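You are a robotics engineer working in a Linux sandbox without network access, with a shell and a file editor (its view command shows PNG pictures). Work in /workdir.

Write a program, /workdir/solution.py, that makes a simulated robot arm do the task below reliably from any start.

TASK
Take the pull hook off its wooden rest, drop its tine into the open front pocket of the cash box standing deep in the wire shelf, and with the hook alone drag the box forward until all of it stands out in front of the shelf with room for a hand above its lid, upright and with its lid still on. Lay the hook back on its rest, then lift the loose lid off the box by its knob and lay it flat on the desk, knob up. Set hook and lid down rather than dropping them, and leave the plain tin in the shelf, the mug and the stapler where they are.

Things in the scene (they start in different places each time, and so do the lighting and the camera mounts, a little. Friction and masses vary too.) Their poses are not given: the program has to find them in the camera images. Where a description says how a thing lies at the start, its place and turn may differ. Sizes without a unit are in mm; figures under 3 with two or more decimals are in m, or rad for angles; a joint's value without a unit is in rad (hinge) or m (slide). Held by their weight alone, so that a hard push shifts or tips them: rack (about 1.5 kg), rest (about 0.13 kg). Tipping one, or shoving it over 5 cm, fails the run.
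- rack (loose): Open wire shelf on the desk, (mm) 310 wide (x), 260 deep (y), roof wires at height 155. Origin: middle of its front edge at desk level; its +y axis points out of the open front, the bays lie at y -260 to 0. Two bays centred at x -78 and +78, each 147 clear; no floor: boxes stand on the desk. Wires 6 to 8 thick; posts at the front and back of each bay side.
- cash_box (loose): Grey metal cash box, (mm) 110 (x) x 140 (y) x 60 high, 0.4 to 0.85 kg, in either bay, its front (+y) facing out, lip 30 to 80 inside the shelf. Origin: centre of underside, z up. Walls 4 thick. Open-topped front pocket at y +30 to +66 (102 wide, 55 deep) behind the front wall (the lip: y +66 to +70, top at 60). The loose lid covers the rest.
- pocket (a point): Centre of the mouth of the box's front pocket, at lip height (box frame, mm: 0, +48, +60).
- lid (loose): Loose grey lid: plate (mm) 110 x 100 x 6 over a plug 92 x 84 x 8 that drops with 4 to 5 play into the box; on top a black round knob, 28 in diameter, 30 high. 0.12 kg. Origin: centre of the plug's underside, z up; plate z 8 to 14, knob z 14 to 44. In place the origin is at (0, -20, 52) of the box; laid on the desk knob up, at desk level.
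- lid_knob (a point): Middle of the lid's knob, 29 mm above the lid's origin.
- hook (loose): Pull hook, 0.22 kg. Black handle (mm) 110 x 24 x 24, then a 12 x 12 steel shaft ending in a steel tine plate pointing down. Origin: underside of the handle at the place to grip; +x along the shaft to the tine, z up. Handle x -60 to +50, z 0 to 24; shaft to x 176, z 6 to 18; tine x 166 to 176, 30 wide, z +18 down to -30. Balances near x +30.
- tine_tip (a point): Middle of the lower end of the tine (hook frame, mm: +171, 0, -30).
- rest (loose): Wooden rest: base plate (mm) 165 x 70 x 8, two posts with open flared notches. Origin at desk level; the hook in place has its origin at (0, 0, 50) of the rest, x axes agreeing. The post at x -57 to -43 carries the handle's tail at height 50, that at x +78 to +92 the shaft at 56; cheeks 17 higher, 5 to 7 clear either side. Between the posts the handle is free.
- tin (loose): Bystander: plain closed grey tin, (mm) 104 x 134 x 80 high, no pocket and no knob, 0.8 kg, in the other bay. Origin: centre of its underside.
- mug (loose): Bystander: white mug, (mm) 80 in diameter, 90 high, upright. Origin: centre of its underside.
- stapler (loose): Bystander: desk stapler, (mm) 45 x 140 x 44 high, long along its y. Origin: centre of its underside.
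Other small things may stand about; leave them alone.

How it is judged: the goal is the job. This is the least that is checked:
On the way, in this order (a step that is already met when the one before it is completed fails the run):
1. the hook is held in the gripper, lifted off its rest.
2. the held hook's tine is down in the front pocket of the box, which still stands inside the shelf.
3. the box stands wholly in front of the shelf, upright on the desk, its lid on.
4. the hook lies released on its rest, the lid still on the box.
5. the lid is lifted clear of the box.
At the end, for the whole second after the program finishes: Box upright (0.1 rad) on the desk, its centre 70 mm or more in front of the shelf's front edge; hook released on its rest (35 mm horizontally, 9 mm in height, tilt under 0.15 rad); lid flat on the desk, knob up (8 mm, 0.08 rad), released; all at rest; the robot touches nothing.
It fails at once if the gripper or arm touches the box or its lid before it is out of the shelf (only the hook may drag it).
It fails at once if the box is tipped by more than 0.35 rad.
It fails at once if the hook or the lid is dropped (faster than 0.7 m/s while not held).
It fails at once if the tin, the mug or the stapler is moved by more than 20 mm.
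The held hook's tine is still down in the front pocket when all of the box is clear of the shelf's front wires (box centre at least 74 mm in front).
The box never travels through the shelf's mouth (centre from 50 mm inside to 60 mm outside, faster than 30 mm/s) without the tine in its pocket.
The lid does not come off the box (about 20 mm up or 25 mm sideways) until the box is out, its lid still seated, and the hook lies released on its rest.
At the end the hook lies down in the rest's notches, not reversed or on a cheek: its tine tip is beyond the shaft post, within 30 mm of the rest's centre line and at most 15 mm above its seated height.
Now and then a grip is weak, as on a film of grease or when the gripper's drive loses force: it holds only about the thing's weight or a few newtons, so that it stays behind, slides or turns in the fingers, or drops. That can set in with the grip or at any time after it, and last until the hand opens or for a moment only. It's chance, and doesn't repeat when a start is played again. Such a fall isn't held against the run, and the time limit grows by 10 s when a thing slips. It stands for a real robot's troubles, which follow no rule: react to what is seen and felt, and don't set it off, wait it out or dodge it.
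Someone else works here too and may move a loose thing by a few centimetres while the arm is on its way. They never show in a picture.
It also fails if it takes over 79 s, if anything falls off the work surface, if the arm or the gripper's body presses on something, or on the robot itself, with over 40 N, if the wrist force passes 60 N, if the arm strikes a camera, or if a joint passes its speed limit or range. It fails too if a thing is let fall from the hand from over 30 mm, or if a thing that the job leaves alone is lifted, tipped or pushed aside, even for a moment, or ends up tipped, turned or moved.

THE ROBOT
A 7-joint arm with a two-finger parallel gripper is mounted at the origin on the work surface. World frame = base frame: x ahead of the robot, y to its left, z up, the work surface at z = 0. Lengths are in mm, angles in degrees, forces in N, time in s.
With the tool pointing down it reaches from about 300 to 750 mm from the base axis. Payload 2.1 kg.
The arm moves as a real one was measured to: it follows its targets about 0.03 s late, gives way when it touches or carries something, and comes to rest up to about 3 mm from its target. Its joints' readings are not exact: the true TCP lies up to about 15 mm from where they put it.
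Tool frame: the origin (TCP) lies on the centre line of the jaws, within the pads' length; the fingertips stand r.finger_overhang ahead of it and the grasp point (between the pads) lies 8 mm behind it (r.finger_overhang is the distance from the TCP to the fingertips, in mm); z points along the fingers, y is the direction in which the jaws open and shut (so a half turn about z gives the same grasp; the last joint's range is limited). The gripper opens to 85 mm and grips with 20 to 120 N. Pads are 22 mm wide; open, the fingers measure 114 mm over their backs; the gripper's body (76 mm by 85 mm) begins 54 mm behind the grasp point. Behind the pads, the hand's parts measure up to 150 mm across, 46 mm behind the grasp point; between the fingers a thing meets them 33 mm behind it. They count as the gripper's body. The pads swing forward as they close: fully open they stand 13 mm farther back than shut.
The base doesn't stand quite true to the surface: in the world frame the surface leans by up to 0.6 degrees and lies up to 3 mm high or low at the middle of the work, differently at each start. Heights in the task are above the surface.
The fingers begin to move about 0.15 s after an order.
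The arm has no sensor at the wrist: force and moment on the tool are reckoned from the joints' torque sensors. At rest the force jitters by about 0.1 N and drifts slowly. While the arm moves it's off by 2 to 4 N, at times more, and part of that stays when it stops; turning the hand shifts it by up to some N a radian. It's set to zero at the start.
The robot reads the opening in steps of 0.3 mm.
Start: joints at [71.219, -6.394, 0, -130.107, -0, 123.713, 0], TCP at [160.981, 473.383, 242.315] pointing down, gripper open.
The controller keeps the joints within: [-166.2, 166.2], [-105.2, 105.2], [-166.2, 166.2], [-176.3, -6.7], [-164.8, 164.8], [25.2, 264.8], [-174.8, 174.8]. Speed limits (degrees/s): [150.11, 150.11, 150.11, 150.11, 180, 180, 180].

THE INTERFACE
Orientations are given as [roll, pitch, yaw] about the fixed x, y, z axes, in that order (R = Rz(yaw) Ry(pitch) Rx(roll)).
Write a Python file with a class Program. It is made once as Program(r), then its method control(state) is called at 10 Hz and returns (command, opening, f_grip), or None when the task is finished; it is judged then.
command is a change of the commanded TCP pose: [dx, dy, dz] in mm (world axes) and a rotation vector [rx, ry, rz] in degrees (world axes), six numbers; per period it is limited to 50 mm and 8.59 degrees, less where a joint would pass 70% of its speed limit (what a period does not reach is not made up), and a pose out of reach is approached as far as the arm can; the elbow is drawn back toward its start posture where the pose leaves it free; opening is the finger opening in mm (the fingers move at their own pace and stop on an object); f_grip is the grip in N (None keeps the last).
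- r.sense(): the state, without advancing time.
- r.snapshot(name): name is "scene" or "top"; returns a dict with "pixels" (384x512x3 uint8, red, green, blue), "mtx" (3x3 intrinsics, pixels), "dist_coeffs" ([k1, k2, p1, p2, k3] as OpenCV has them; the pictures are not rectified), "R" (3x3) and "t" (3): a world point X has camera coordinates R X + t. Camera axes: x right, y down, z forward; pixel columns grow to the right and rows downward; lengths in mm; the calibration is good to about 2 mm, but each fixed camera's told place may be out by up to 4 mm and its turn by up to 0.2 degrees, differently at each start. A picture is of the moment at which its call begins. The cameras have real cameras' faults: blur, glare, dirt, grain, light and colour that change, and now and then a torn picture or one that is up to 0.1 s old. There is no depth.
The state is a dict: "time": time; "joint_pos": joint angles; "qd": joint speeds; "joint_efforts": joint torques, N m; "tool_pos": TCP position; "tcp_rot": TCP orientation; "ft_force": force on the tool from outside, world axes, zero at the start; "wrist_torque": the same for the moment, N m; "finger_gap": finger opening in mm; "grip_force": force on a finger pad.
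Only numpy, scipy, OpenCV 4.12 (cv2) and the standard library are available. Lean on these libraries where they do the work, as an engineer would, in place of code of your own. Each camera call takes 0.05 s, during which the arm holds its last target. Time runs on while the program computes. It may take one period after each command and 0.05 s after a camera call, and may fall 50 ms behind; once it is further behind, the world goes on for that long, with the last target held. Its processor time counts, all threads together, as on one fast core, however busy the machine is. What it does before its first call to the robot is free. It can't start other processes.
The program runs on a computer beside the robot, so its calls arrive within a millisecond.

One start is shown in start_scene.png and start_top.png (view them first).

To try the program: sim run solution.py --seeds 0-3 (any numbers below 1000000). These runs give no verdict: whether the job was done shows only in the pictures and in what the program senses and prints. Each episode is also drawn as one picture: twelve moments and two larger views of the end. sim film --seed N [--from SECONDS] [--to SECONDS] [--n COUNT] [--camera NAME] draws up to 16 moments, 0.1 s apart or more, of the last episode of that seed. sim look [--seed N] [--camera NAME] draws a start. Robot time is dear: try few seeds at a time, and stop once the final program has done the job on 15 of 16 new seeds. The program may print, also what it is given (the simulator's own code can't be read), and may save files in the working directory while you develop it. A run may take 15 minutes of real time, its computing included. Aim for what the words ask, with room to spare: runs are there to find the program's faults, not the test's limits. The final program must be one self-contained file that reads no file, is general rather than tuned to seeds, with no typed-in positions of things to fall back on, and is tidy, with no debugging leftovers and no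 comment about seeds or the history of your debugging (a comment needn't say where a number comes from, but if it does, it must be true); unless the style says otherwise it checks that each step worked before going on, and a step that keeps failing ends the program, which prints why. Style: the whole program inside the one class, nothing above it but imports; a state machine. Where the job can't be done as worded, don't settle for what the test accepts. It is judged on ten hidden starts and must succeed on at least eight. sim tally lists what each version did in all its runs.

View /workdir/start_scene.png

View /workdir/start_top.png

```bash
cd /workdir; ls -la; sim --help; sim run --help; sim look --help; sim film --help; nproc; python3 -c "import cv2,scipy,numpy;print(cv2.__version__,scipy.__version__,numpy.__version__)"
```

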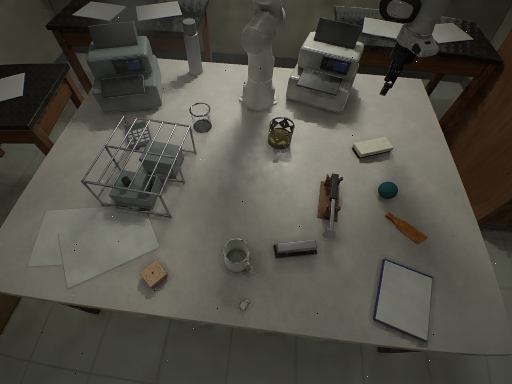

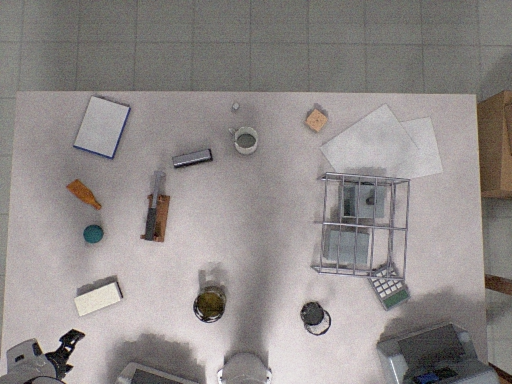

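```text
total 592
drwxr-xr-x  3 agent agent   4096 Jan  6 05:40 .
drwxr-xr-x 23 root  root    4096 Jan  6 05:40 ..
drwxr-xr-x  2 agent agent   4096 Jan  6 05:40 pics
-rw-r--r--  1 agent agent 226309 Jan  1  1970 start_scene.png
-rw-r--r--  1 agent agent 363510 Jan  1  1970 start_top.png
usage: sim [-h] {run,look,film,tally} ...

positional arguments:
  {run,look,film,tally}

options:
  -h, --help            show this help message and exit
usage: sim run [-h] [--seeds SEEDS] [--film] program

positional arguments:
  program

options:
  -h, --help     show this help message and exit
  --seeds SEEDS
  --film
usage: sim look [-h] [--seed SEED] [--camera CAMERA]

options:
  -h, --help       show this help message and exit
  --seed SEED
  --camera CAMERA
usage: sim film [-h] [--seed SEED] [--from START] [--to STOP] [--n N]
                [--camera CAMERA]

options:
  -h, --help       show this help message and exit
  --seed SEED
  --from START
  --to STOP
  --n N
  --camera CAMERA
4
4.12.0 1.16.1 2.3.5
```

```bash
cd /workdir; mkdir -p dev data; cat > dev/cap.py <<'E'
import numpy as np, pickle, os, time
class Program:
    def __init__(s,r):
        s.r=r
        d={'scene':[], 'top':[]}
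        for i in range(4):
            for n in d: d[n].append(r.snapshot(n))
        d['state']=r.sense()
        k=len(os.listdir('/workdir/data'))
        pickle.dump(d,open('/workdir/data/s%d_%d.pkl'%(time.time()*1000,os.getpid()),'wb'))
        print(os.getpid(), r.finger_overhang, [a for a in dir(r) if a[0]!='_'], d['state'])
        for n in ('scene','top'):
            print({k:v for k,v in d[n][0].items() if k!='pixels'})
    def control(s,st): return None
E
time sim run dev/cap.py --seeds 0-1; ls -la data pics; sim look --seed 2; sim tally
```

```text
seed 0: ran (1.7 s)
  peaks (forces smoothed over 0.04 s; joint_speed as a share of its limit): {'wrist_N': 0.03, 'joint_speed': 0.0}
  printed:
    879 11.0 ['PlanningError', 'finger_overhang', 'sense', 'snapshot'] {'time': 0.4, 'joint_pos': array([ 7.12079993e+01, -6.44137509e+00, -4.49507461e-05, -1.30247214e+02,
           -3.77928690e-03,  1.23738768e+02,  1.74869360e-05]), 'qd': array([ 0.0344592 , -0.01337918, -0.04108832,  0.14645209,  0.11942265,
            0.01179312,  0.05924389]), 'joint_efforts': array([ 1.40362519e-02, -2.73318476e+01, -1.17908710e-01,  2.36776690e+01,
            6.77862548e-01,  2.65449797e+00,  1.00586457e-01]), 'tool_pos': array([160.81728167, 472.57689148, 241.65920918]), 'tcp_rot': array([1.79996865e+02, 6.70714617e-02, 7.12100362e+01]), 'ft_force': array([-0.10146811, -0.26651499,  0.06189638]), 'wrist_torque': array([-0.0478085 ,  0.02652903,  0.00969422]), 'grip_force': 0.0, 'finger_gap': 85.39999999999999}
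    {'mtx': array([[260.304,   0.   , 240.532],
           [  0.   , 259.232, 197.212],
           [  0.   ,   0.   ,   1.   ]]), 'dist_coeffs': array([ 0.023, -0.038,  0.   ,  0.   ,  0.   ]), 'R': array([[-0.07183934,  0.99736644,  0.00996491],
           [ 0.86922996,  0.06750328, -0.48977809],
           [-0.4891609 , -0.02652354, -0.87179018]]), 't': array([  44.92989084, -488.66782392, 1267.14418983])}
    {'mtx': array([[347.288,   0.   , 252.364],
           [  0.   , 346.856, 193.084],
           [  0.   ,   0.   ,   1.   ]]), 'dist_coeffs': array([-0.05518,  0.06231, -0.00017,  0.00153, -0.02112]), 'R': array([[-0.00593338, -0.99997715, -0.00323992],
           [-0.99764645,  0.00614082, -0.06829242],
           [ 0.06831076,  0.00282709, -0.99766009]]), 't': array([ -13.34187513,  618.60030355, 1176.58079277])}
seed 1: ran (1.7 s)
  peaks (forces smoothed over 0.04 s; joint_speed as a share of its limit): {'wrist_N': 0.06, 'joint_speed': 0.0}
  printed:
    880 11.0 ['PlanningError', 'finger_overhang', 'sense', 'snapshot'] {'time': 0.4, 'joint_pos': array([ 7.12097213e+01, -6.44132024e+00, -9.11959606e-06, -1.30247034e+02,
           -3.84115541e-03,  1.23738815e+02, -1.12731363e-04]), 'qd': array([ 0.05265427, -0.05805342,  0.03464826,  0.01663531,  0.02611251,
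            0.04386363,  0.0752547 ]), 'joint_efforts': array([ -0.18103595, -27.11593943,  -0.30171744,  23.64263442,
             0.66118819,   2.58738732,   0.09655043]), 'tool_pos': array([160.80343436, 472.58312569, 241.66022974]), 'tcp_rot': array([1.79996809e+02, 6.68985376e-02, 7.12119584e+01]), 'ft_force': array([ 0.04154617,  0.12439943, -0.08921499]), 'wrist_torque': array([ 0.00363788, -0.00013759,  0.00859136]), 'grip_force': 0.0, 'finger_gap': 85.39999999999999}
    {'mtx': array([[260.304,   0.   , 240.532],
           [  0.   , 259.232, 197.212],
           [  0.   ,   0.   ,   1.   ]]), 'dist_coeffs': array([ 0.023, -0.038,  0.   ,  0.   ,  0.   ]), 'R': array([[-0.00132036,  0.99998726,  0.0048719 ],
           [ 0.8578148 ,  0.00363657, -0.51394605],
           [-0.51395722,  0.00350059, -0.85780868]]), 't': array([  -7.65941721, -483.84574292, 1247.92823763])}
    {'mtx': array([[347.288,   0.   , 252.364],
           [  0.   , 346.856, 193.084],
           [  0.   ,   0.   ,   1.   ]]), 'dist_coeffs': array([-0.05518,  0.06231, -0.00017,  0.00153, -0.02112]), 'R': array([[-2.02192671e-02, -9.99795540e-01, -2.42166493e-04],
           [-9.97345916e-01,  2.01866714e-02, -6.99544341e-02],
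           [ 6.99450198e-02, -1.17290362e-03, -9.97550158e-01]]), 't': array([   7.84798483,  616.85037426, 1196.37542994])}
2 run
data:
total 9232
drwxr-xr-x 2 agent agent    4096 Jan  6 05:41 .
drwxr-xr-x 5 agent agent    4096 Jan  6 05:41 ..
-rw-r--r-- 1 agent agent 4722577 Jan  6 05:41 s1799214064574_879.pkl
-rw-r--r-- 1 agent agent 4722577 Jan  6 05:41 s1799214064574_880.pkl

pics:
total 8
drwxr-xr-x 2 agent agent 4096 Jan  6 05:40 .
drwxr-xr-x 5 agent agent 4096 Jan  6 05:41 ..
picture: /workdir/pics/look_1.png
version 1, dev/cap.py: 2 runs, on seeds 0-1; peak wrist force 0 N, highest fall 0 mm, largest shift of a thing to be left alone 0 mm
The program as it stands hasn't run.

real	0m4.402s
user	0m0.020s
sys	0m0.007s
```

```bash
cd /workdir; sim run dev/cap.py --seeds 2-15 >/dev/null; cd data; i=0; for f in $(ls s1*.pkl | sort -t_ -k2 -n); do mv $f c$i.pkl; i=$((i+1)); done; ls; cd ..; cat > dev/mont.py <<'E'
import pickle,cv2,numpy as np
for cam in ('top','scene'):
  for b in range(2):
    ims=[]
    for i in range(b*8,b*8+8):
        d=pickle.load(open(f'data/c{i}.pkl','rb'))
        im=np.median([s['pixels'] for s in d[cam]],0).astype(np.uint8)[...,::-1].copy()
        cv2.putText(im,str(i),(5,20),0,.7,(0,0,255),2)
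        ims.append(im)
    ims.append(ims[0]*0)
    cv2.imwrite(f'pics/m_{cam}{b}.png',np.vstack([np.hstack(ims[j*3:j*3+3]) for j in range(3)]))
E
python3 dev/mont.py
```

View /workdir/pics/m_top0.png

View /workdir/pics/m_top1.png

View /workdir/pics/m_scene0.png

```text
c0.pkl
c1.pkl
c10.pkl
c11.pkl
c12.pkl
c13.pkl
c14.pkl
c15.pkl
c2.pkl
c3.pkl
c4.pkl
c5.pkl
c6.pkl
c7.pkl
c8.pkl
c9.pkl
```

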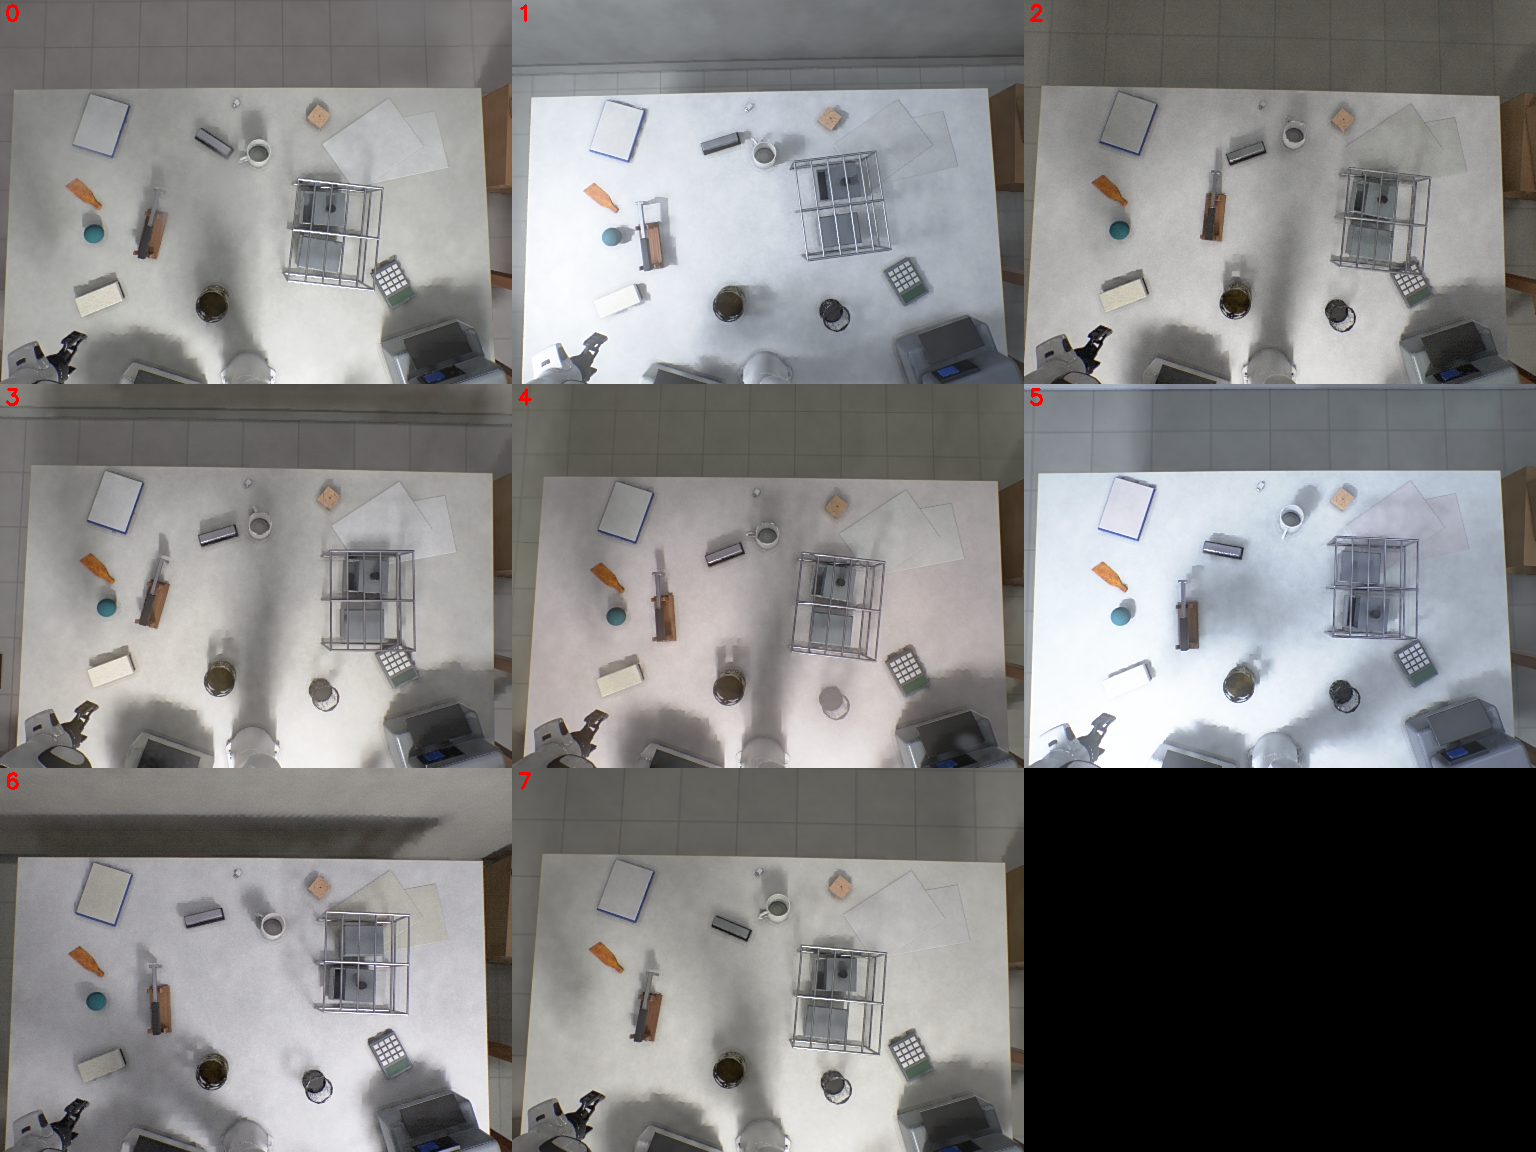

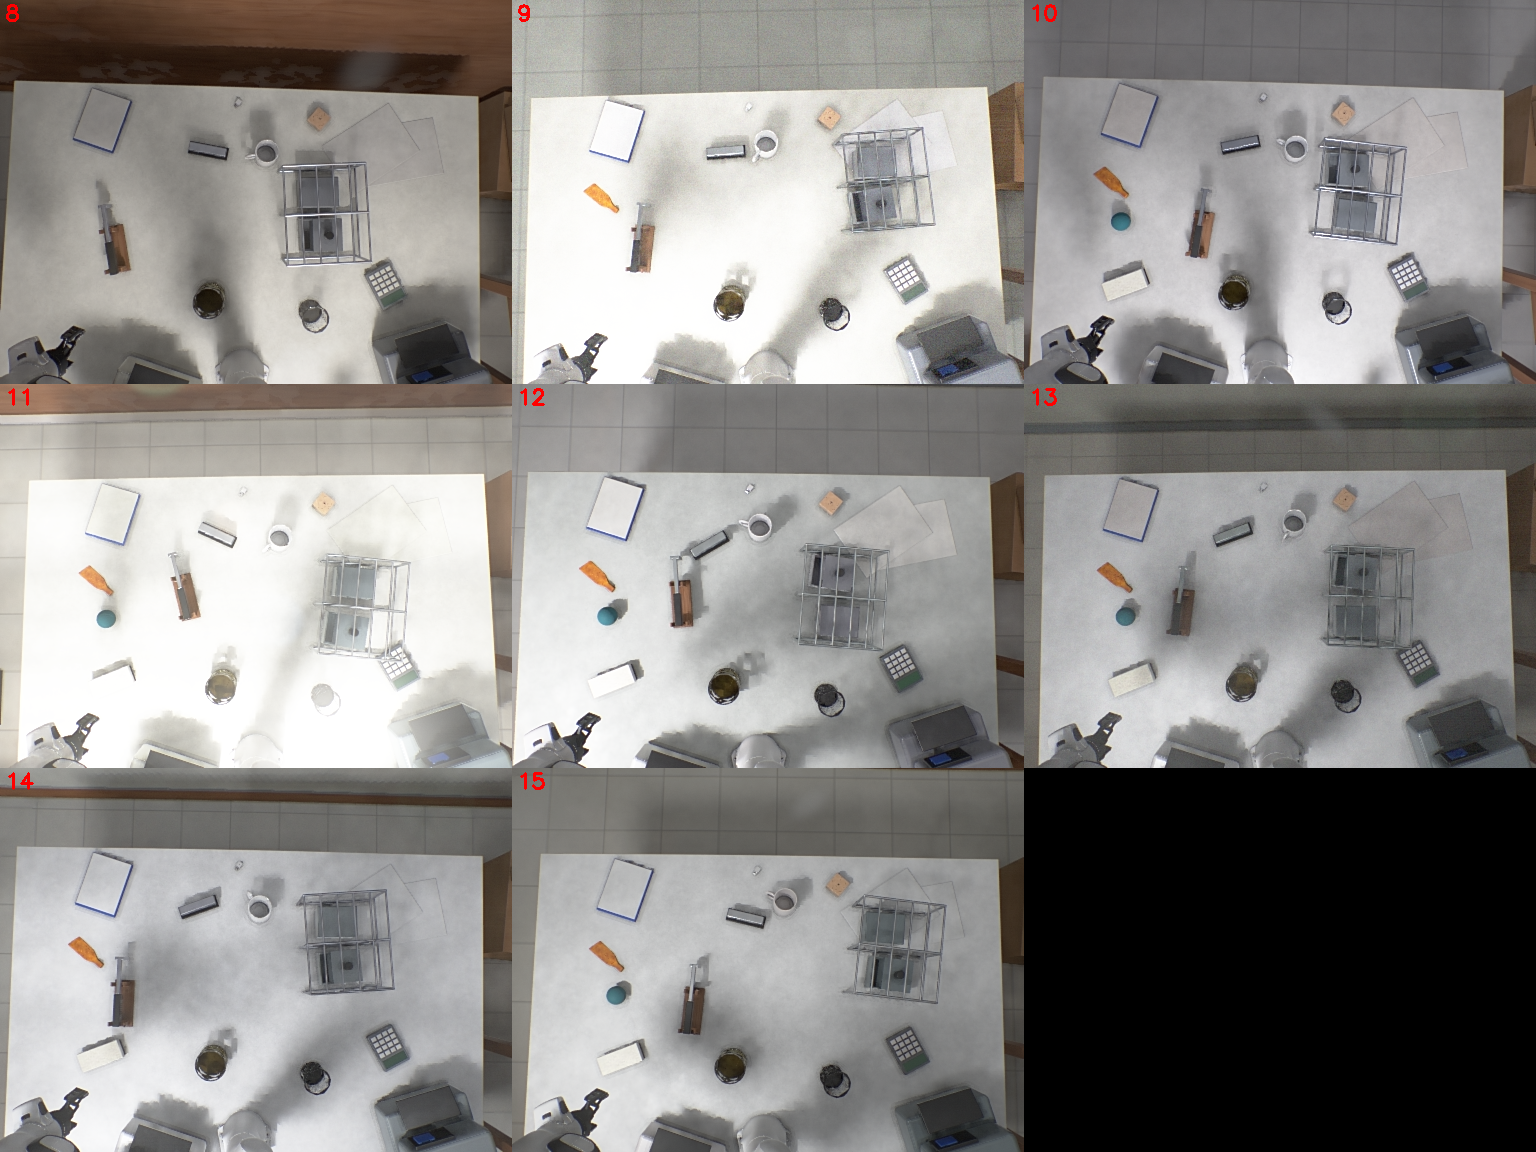

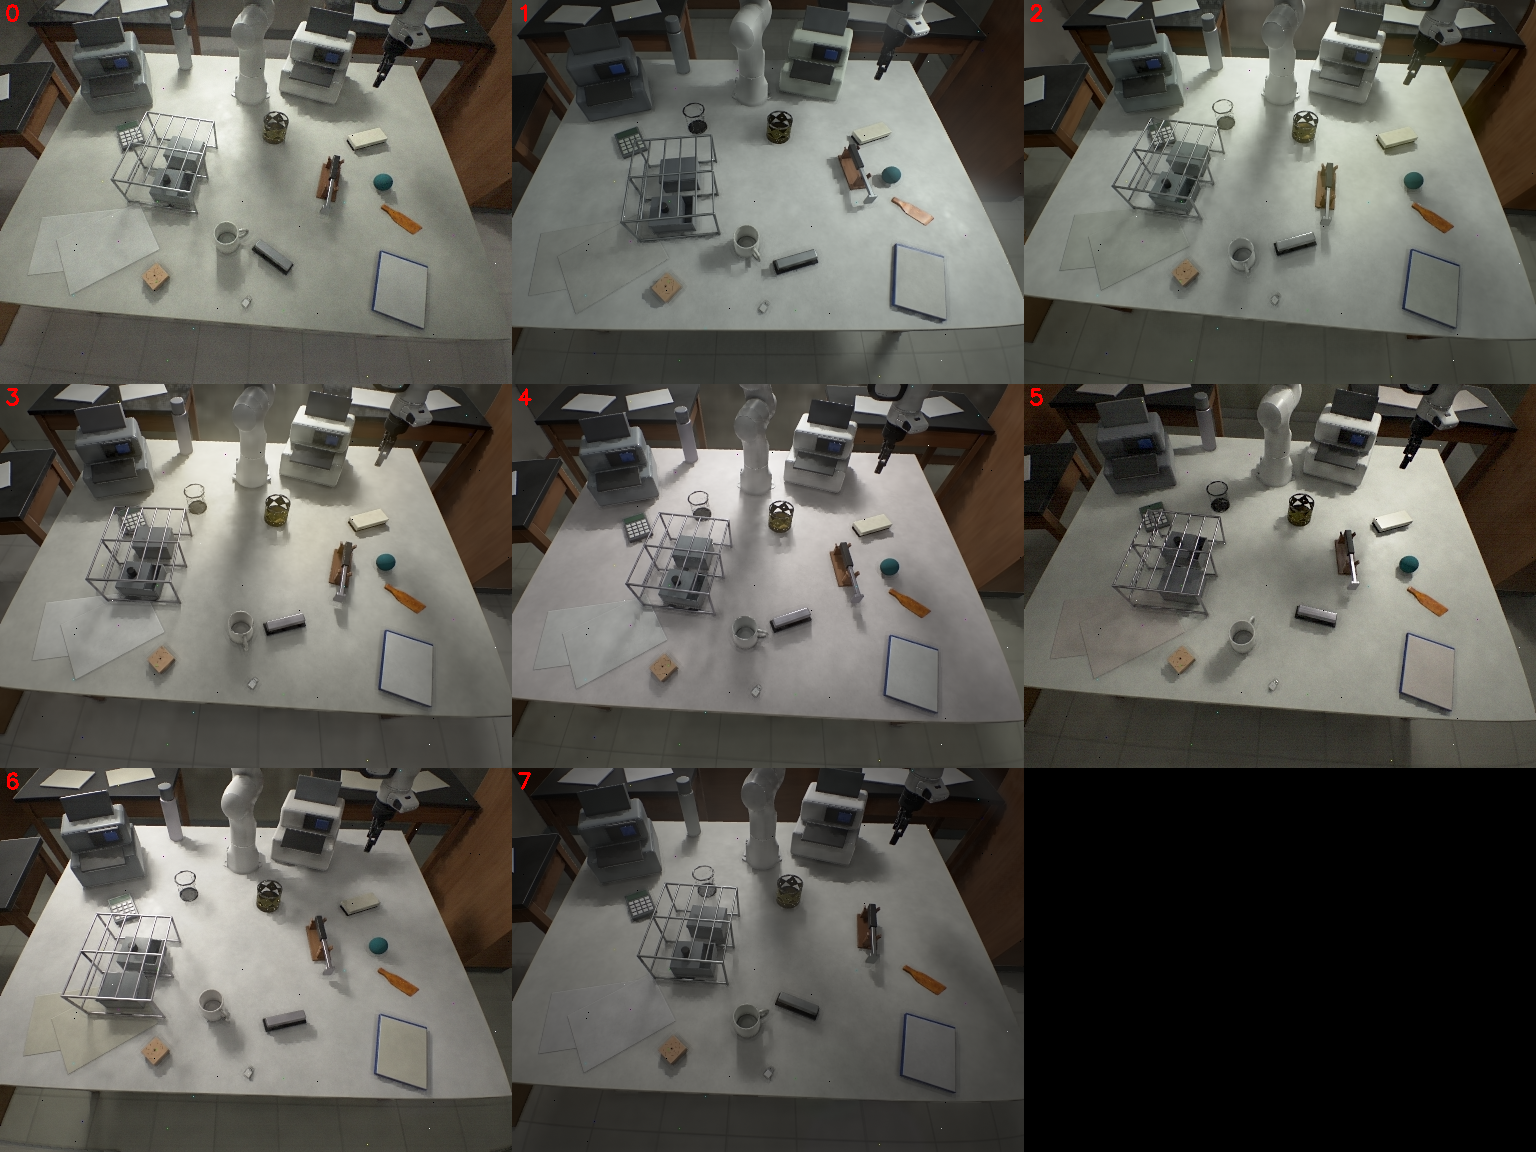

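```bash
cd /workdir; cat > dev/common.py <<'E'
import pickle,cv2,numpy as np
def load(i):
    d=pickle.load(open(f'/workdir/data/c{i}.pkl','rb'))
    out={}
    for cam in ('top','scene'):
        s=dict(d[cam][0]); s['pixels']=np.median([x['pixels'] for x in d[cam]],0).astype(np.uint8); out[cam]=s
    return out
def proj(s,X):
    return cv2.projectPoints(np.asarray(X,float).reshape(-1,3),cv2.Rodrigues(s['R'])[0],s['t'],s['mtx'],s['dist_coeffs'])[0][:,0]
def crop(s,X,h,k):
    u=proj(s,X)[0].astype(int)
    im=cv2.getRectSubPix(s['pixels'],(2*h+1,2*h+1),(float(u[0]),float(u[1])))[...,::-1]
    im=np.clip(im*(230/np.percentile(im,98)),0,255).astype(np.uint8)
    return cv2.resize(im,None,fx=k,fy=k,interpolation=cv2.INTER_CUBIC)
E
cat > dev/z.py <<'E'
from common import *
cv2.imwrite('../pics/z.png',np.vstack([np.hstack([crop(load(i)[c],[520,-300,80],75,4) for i in (1,6,8)]) for c in ('top','scene')]))
cv2.imwrite('../pics/z2.png',np.vstack([np.hstack([crop(load(i)[c],[500,320,40],50,6) for i in (0,3,5)]) for c in ('top','scene')]))
E
cd dev; python3 z.py
```

View /workdir/pics/z.png

View /workdir/pics/z2.png

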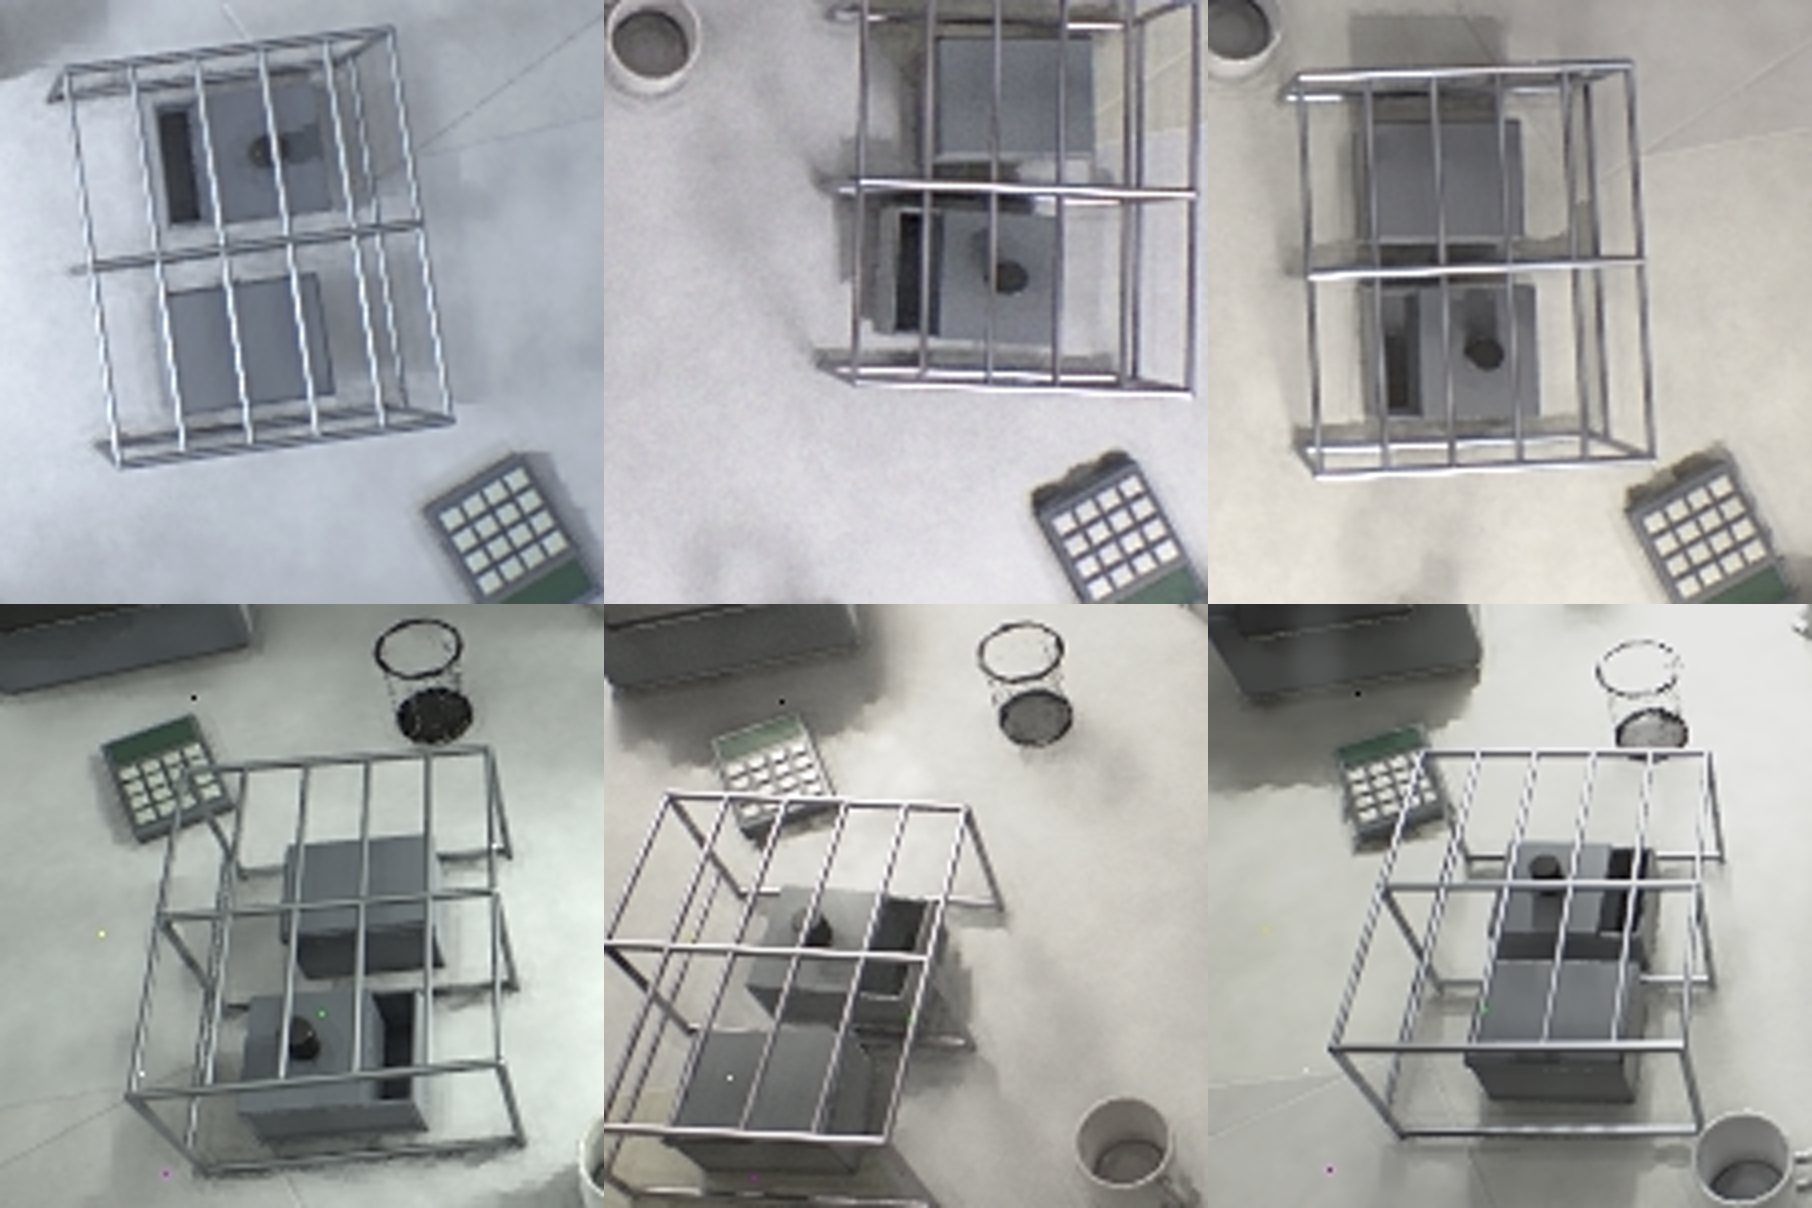

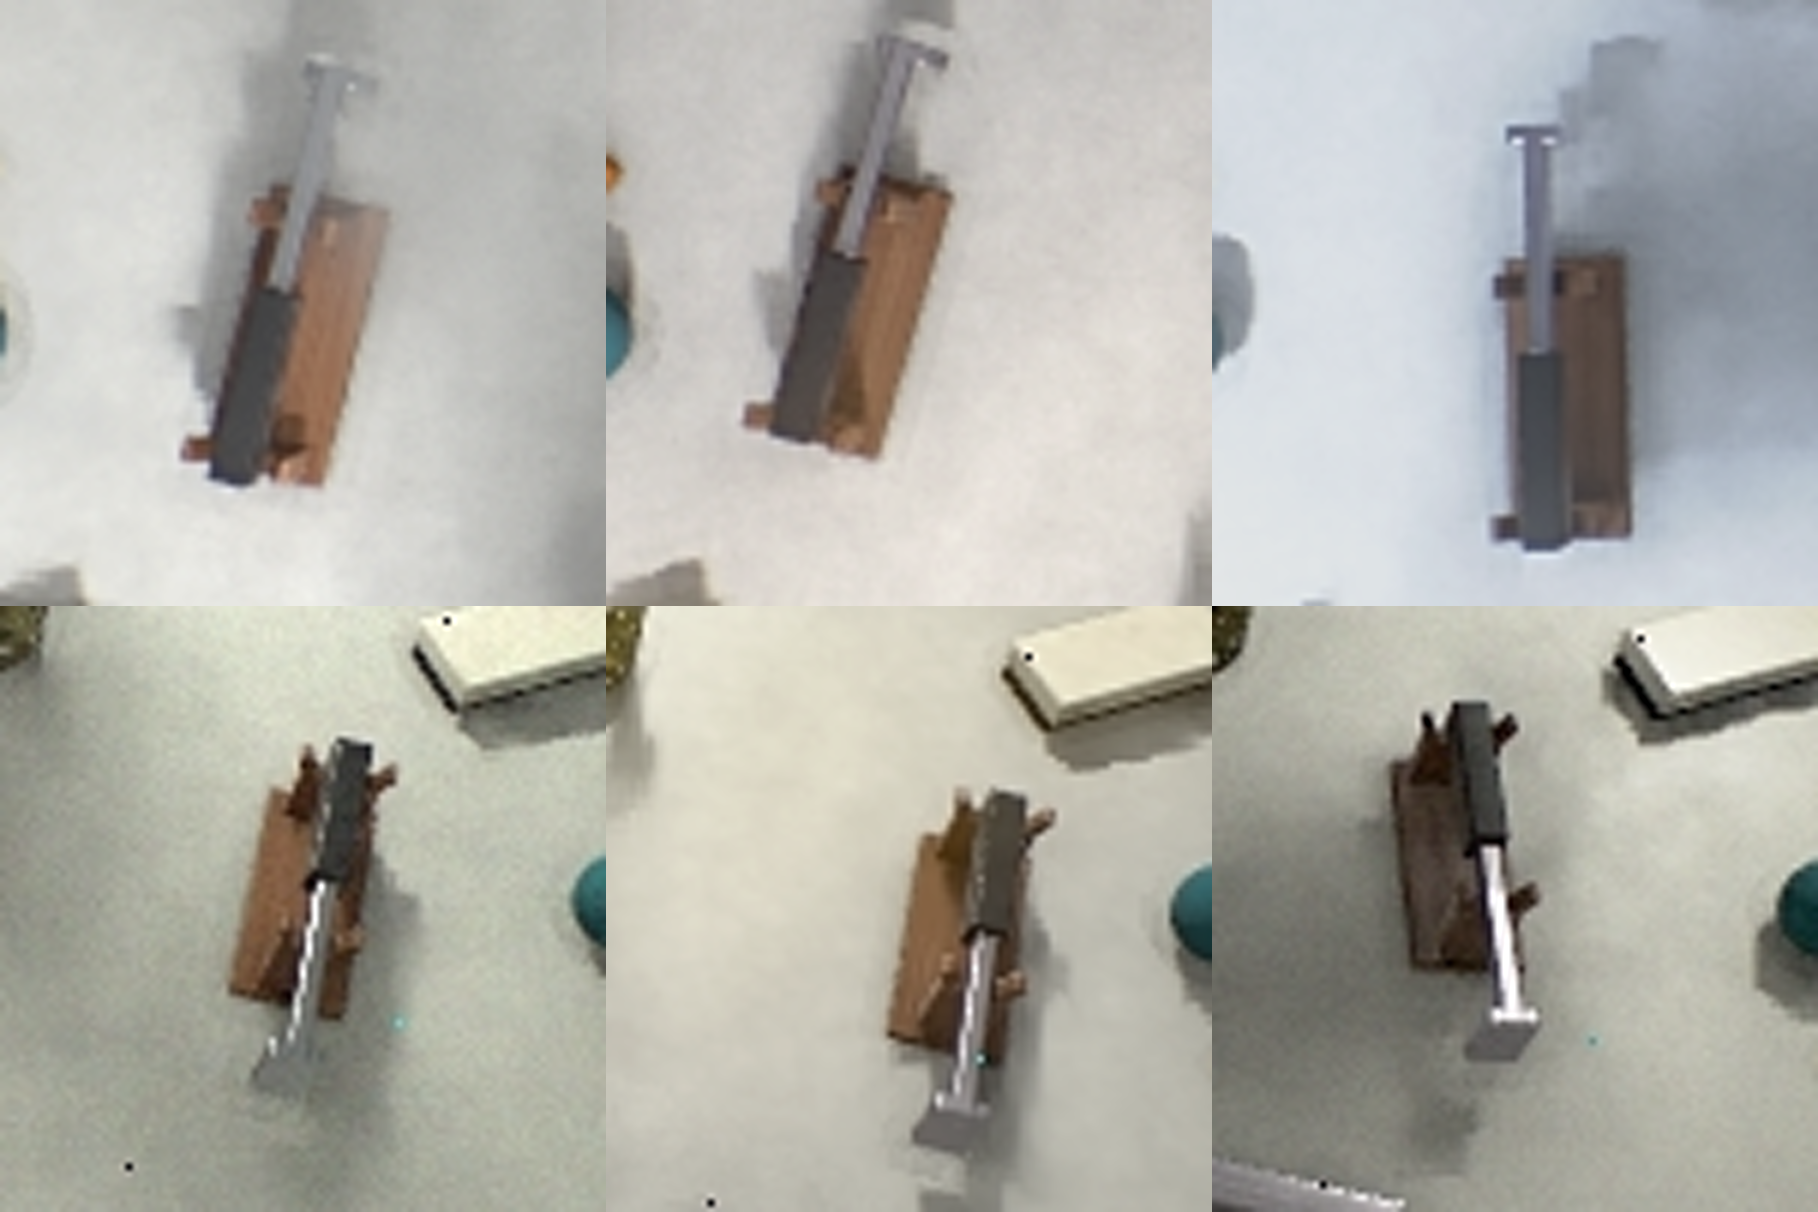

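```bash
cd /workdir/dev; cat >> common.py <<'E'
def rect(s,z,x0,x1,y0,y1,res):
    xs=np.arange(x1,x0,-res); ys=np.arange(y1,y0,-res)
    X=np.stack(np.broadcast_arrays(xs[:,None],ys[None,:],z),-1)
    u=proj(s,X).reshape(len(xs),len(ys),2).astype(np.float32)
    return cv2.remap(s['pixels'],u,None,cv2.INTER_CUBIC)[...,::-1]
E
cat > z.py <<'E'
from common import *
d=load(10)
cv2.imwrite('../pics/z.png',np.vstack([np.hstack([rect(d[c],z,280,850,-500,100,.8) for z in (60,155)]) for c in ('top','scene')]))
for c in d: print(-d[c]['R'].T@d[c]['t'])
E
python3 z.py
```

View /workdir/pics/z.png

```text
[ 565.54510813  -16.48109273 1247.74047236]
[1056.61164523   26.47955036  845.41162531]
```

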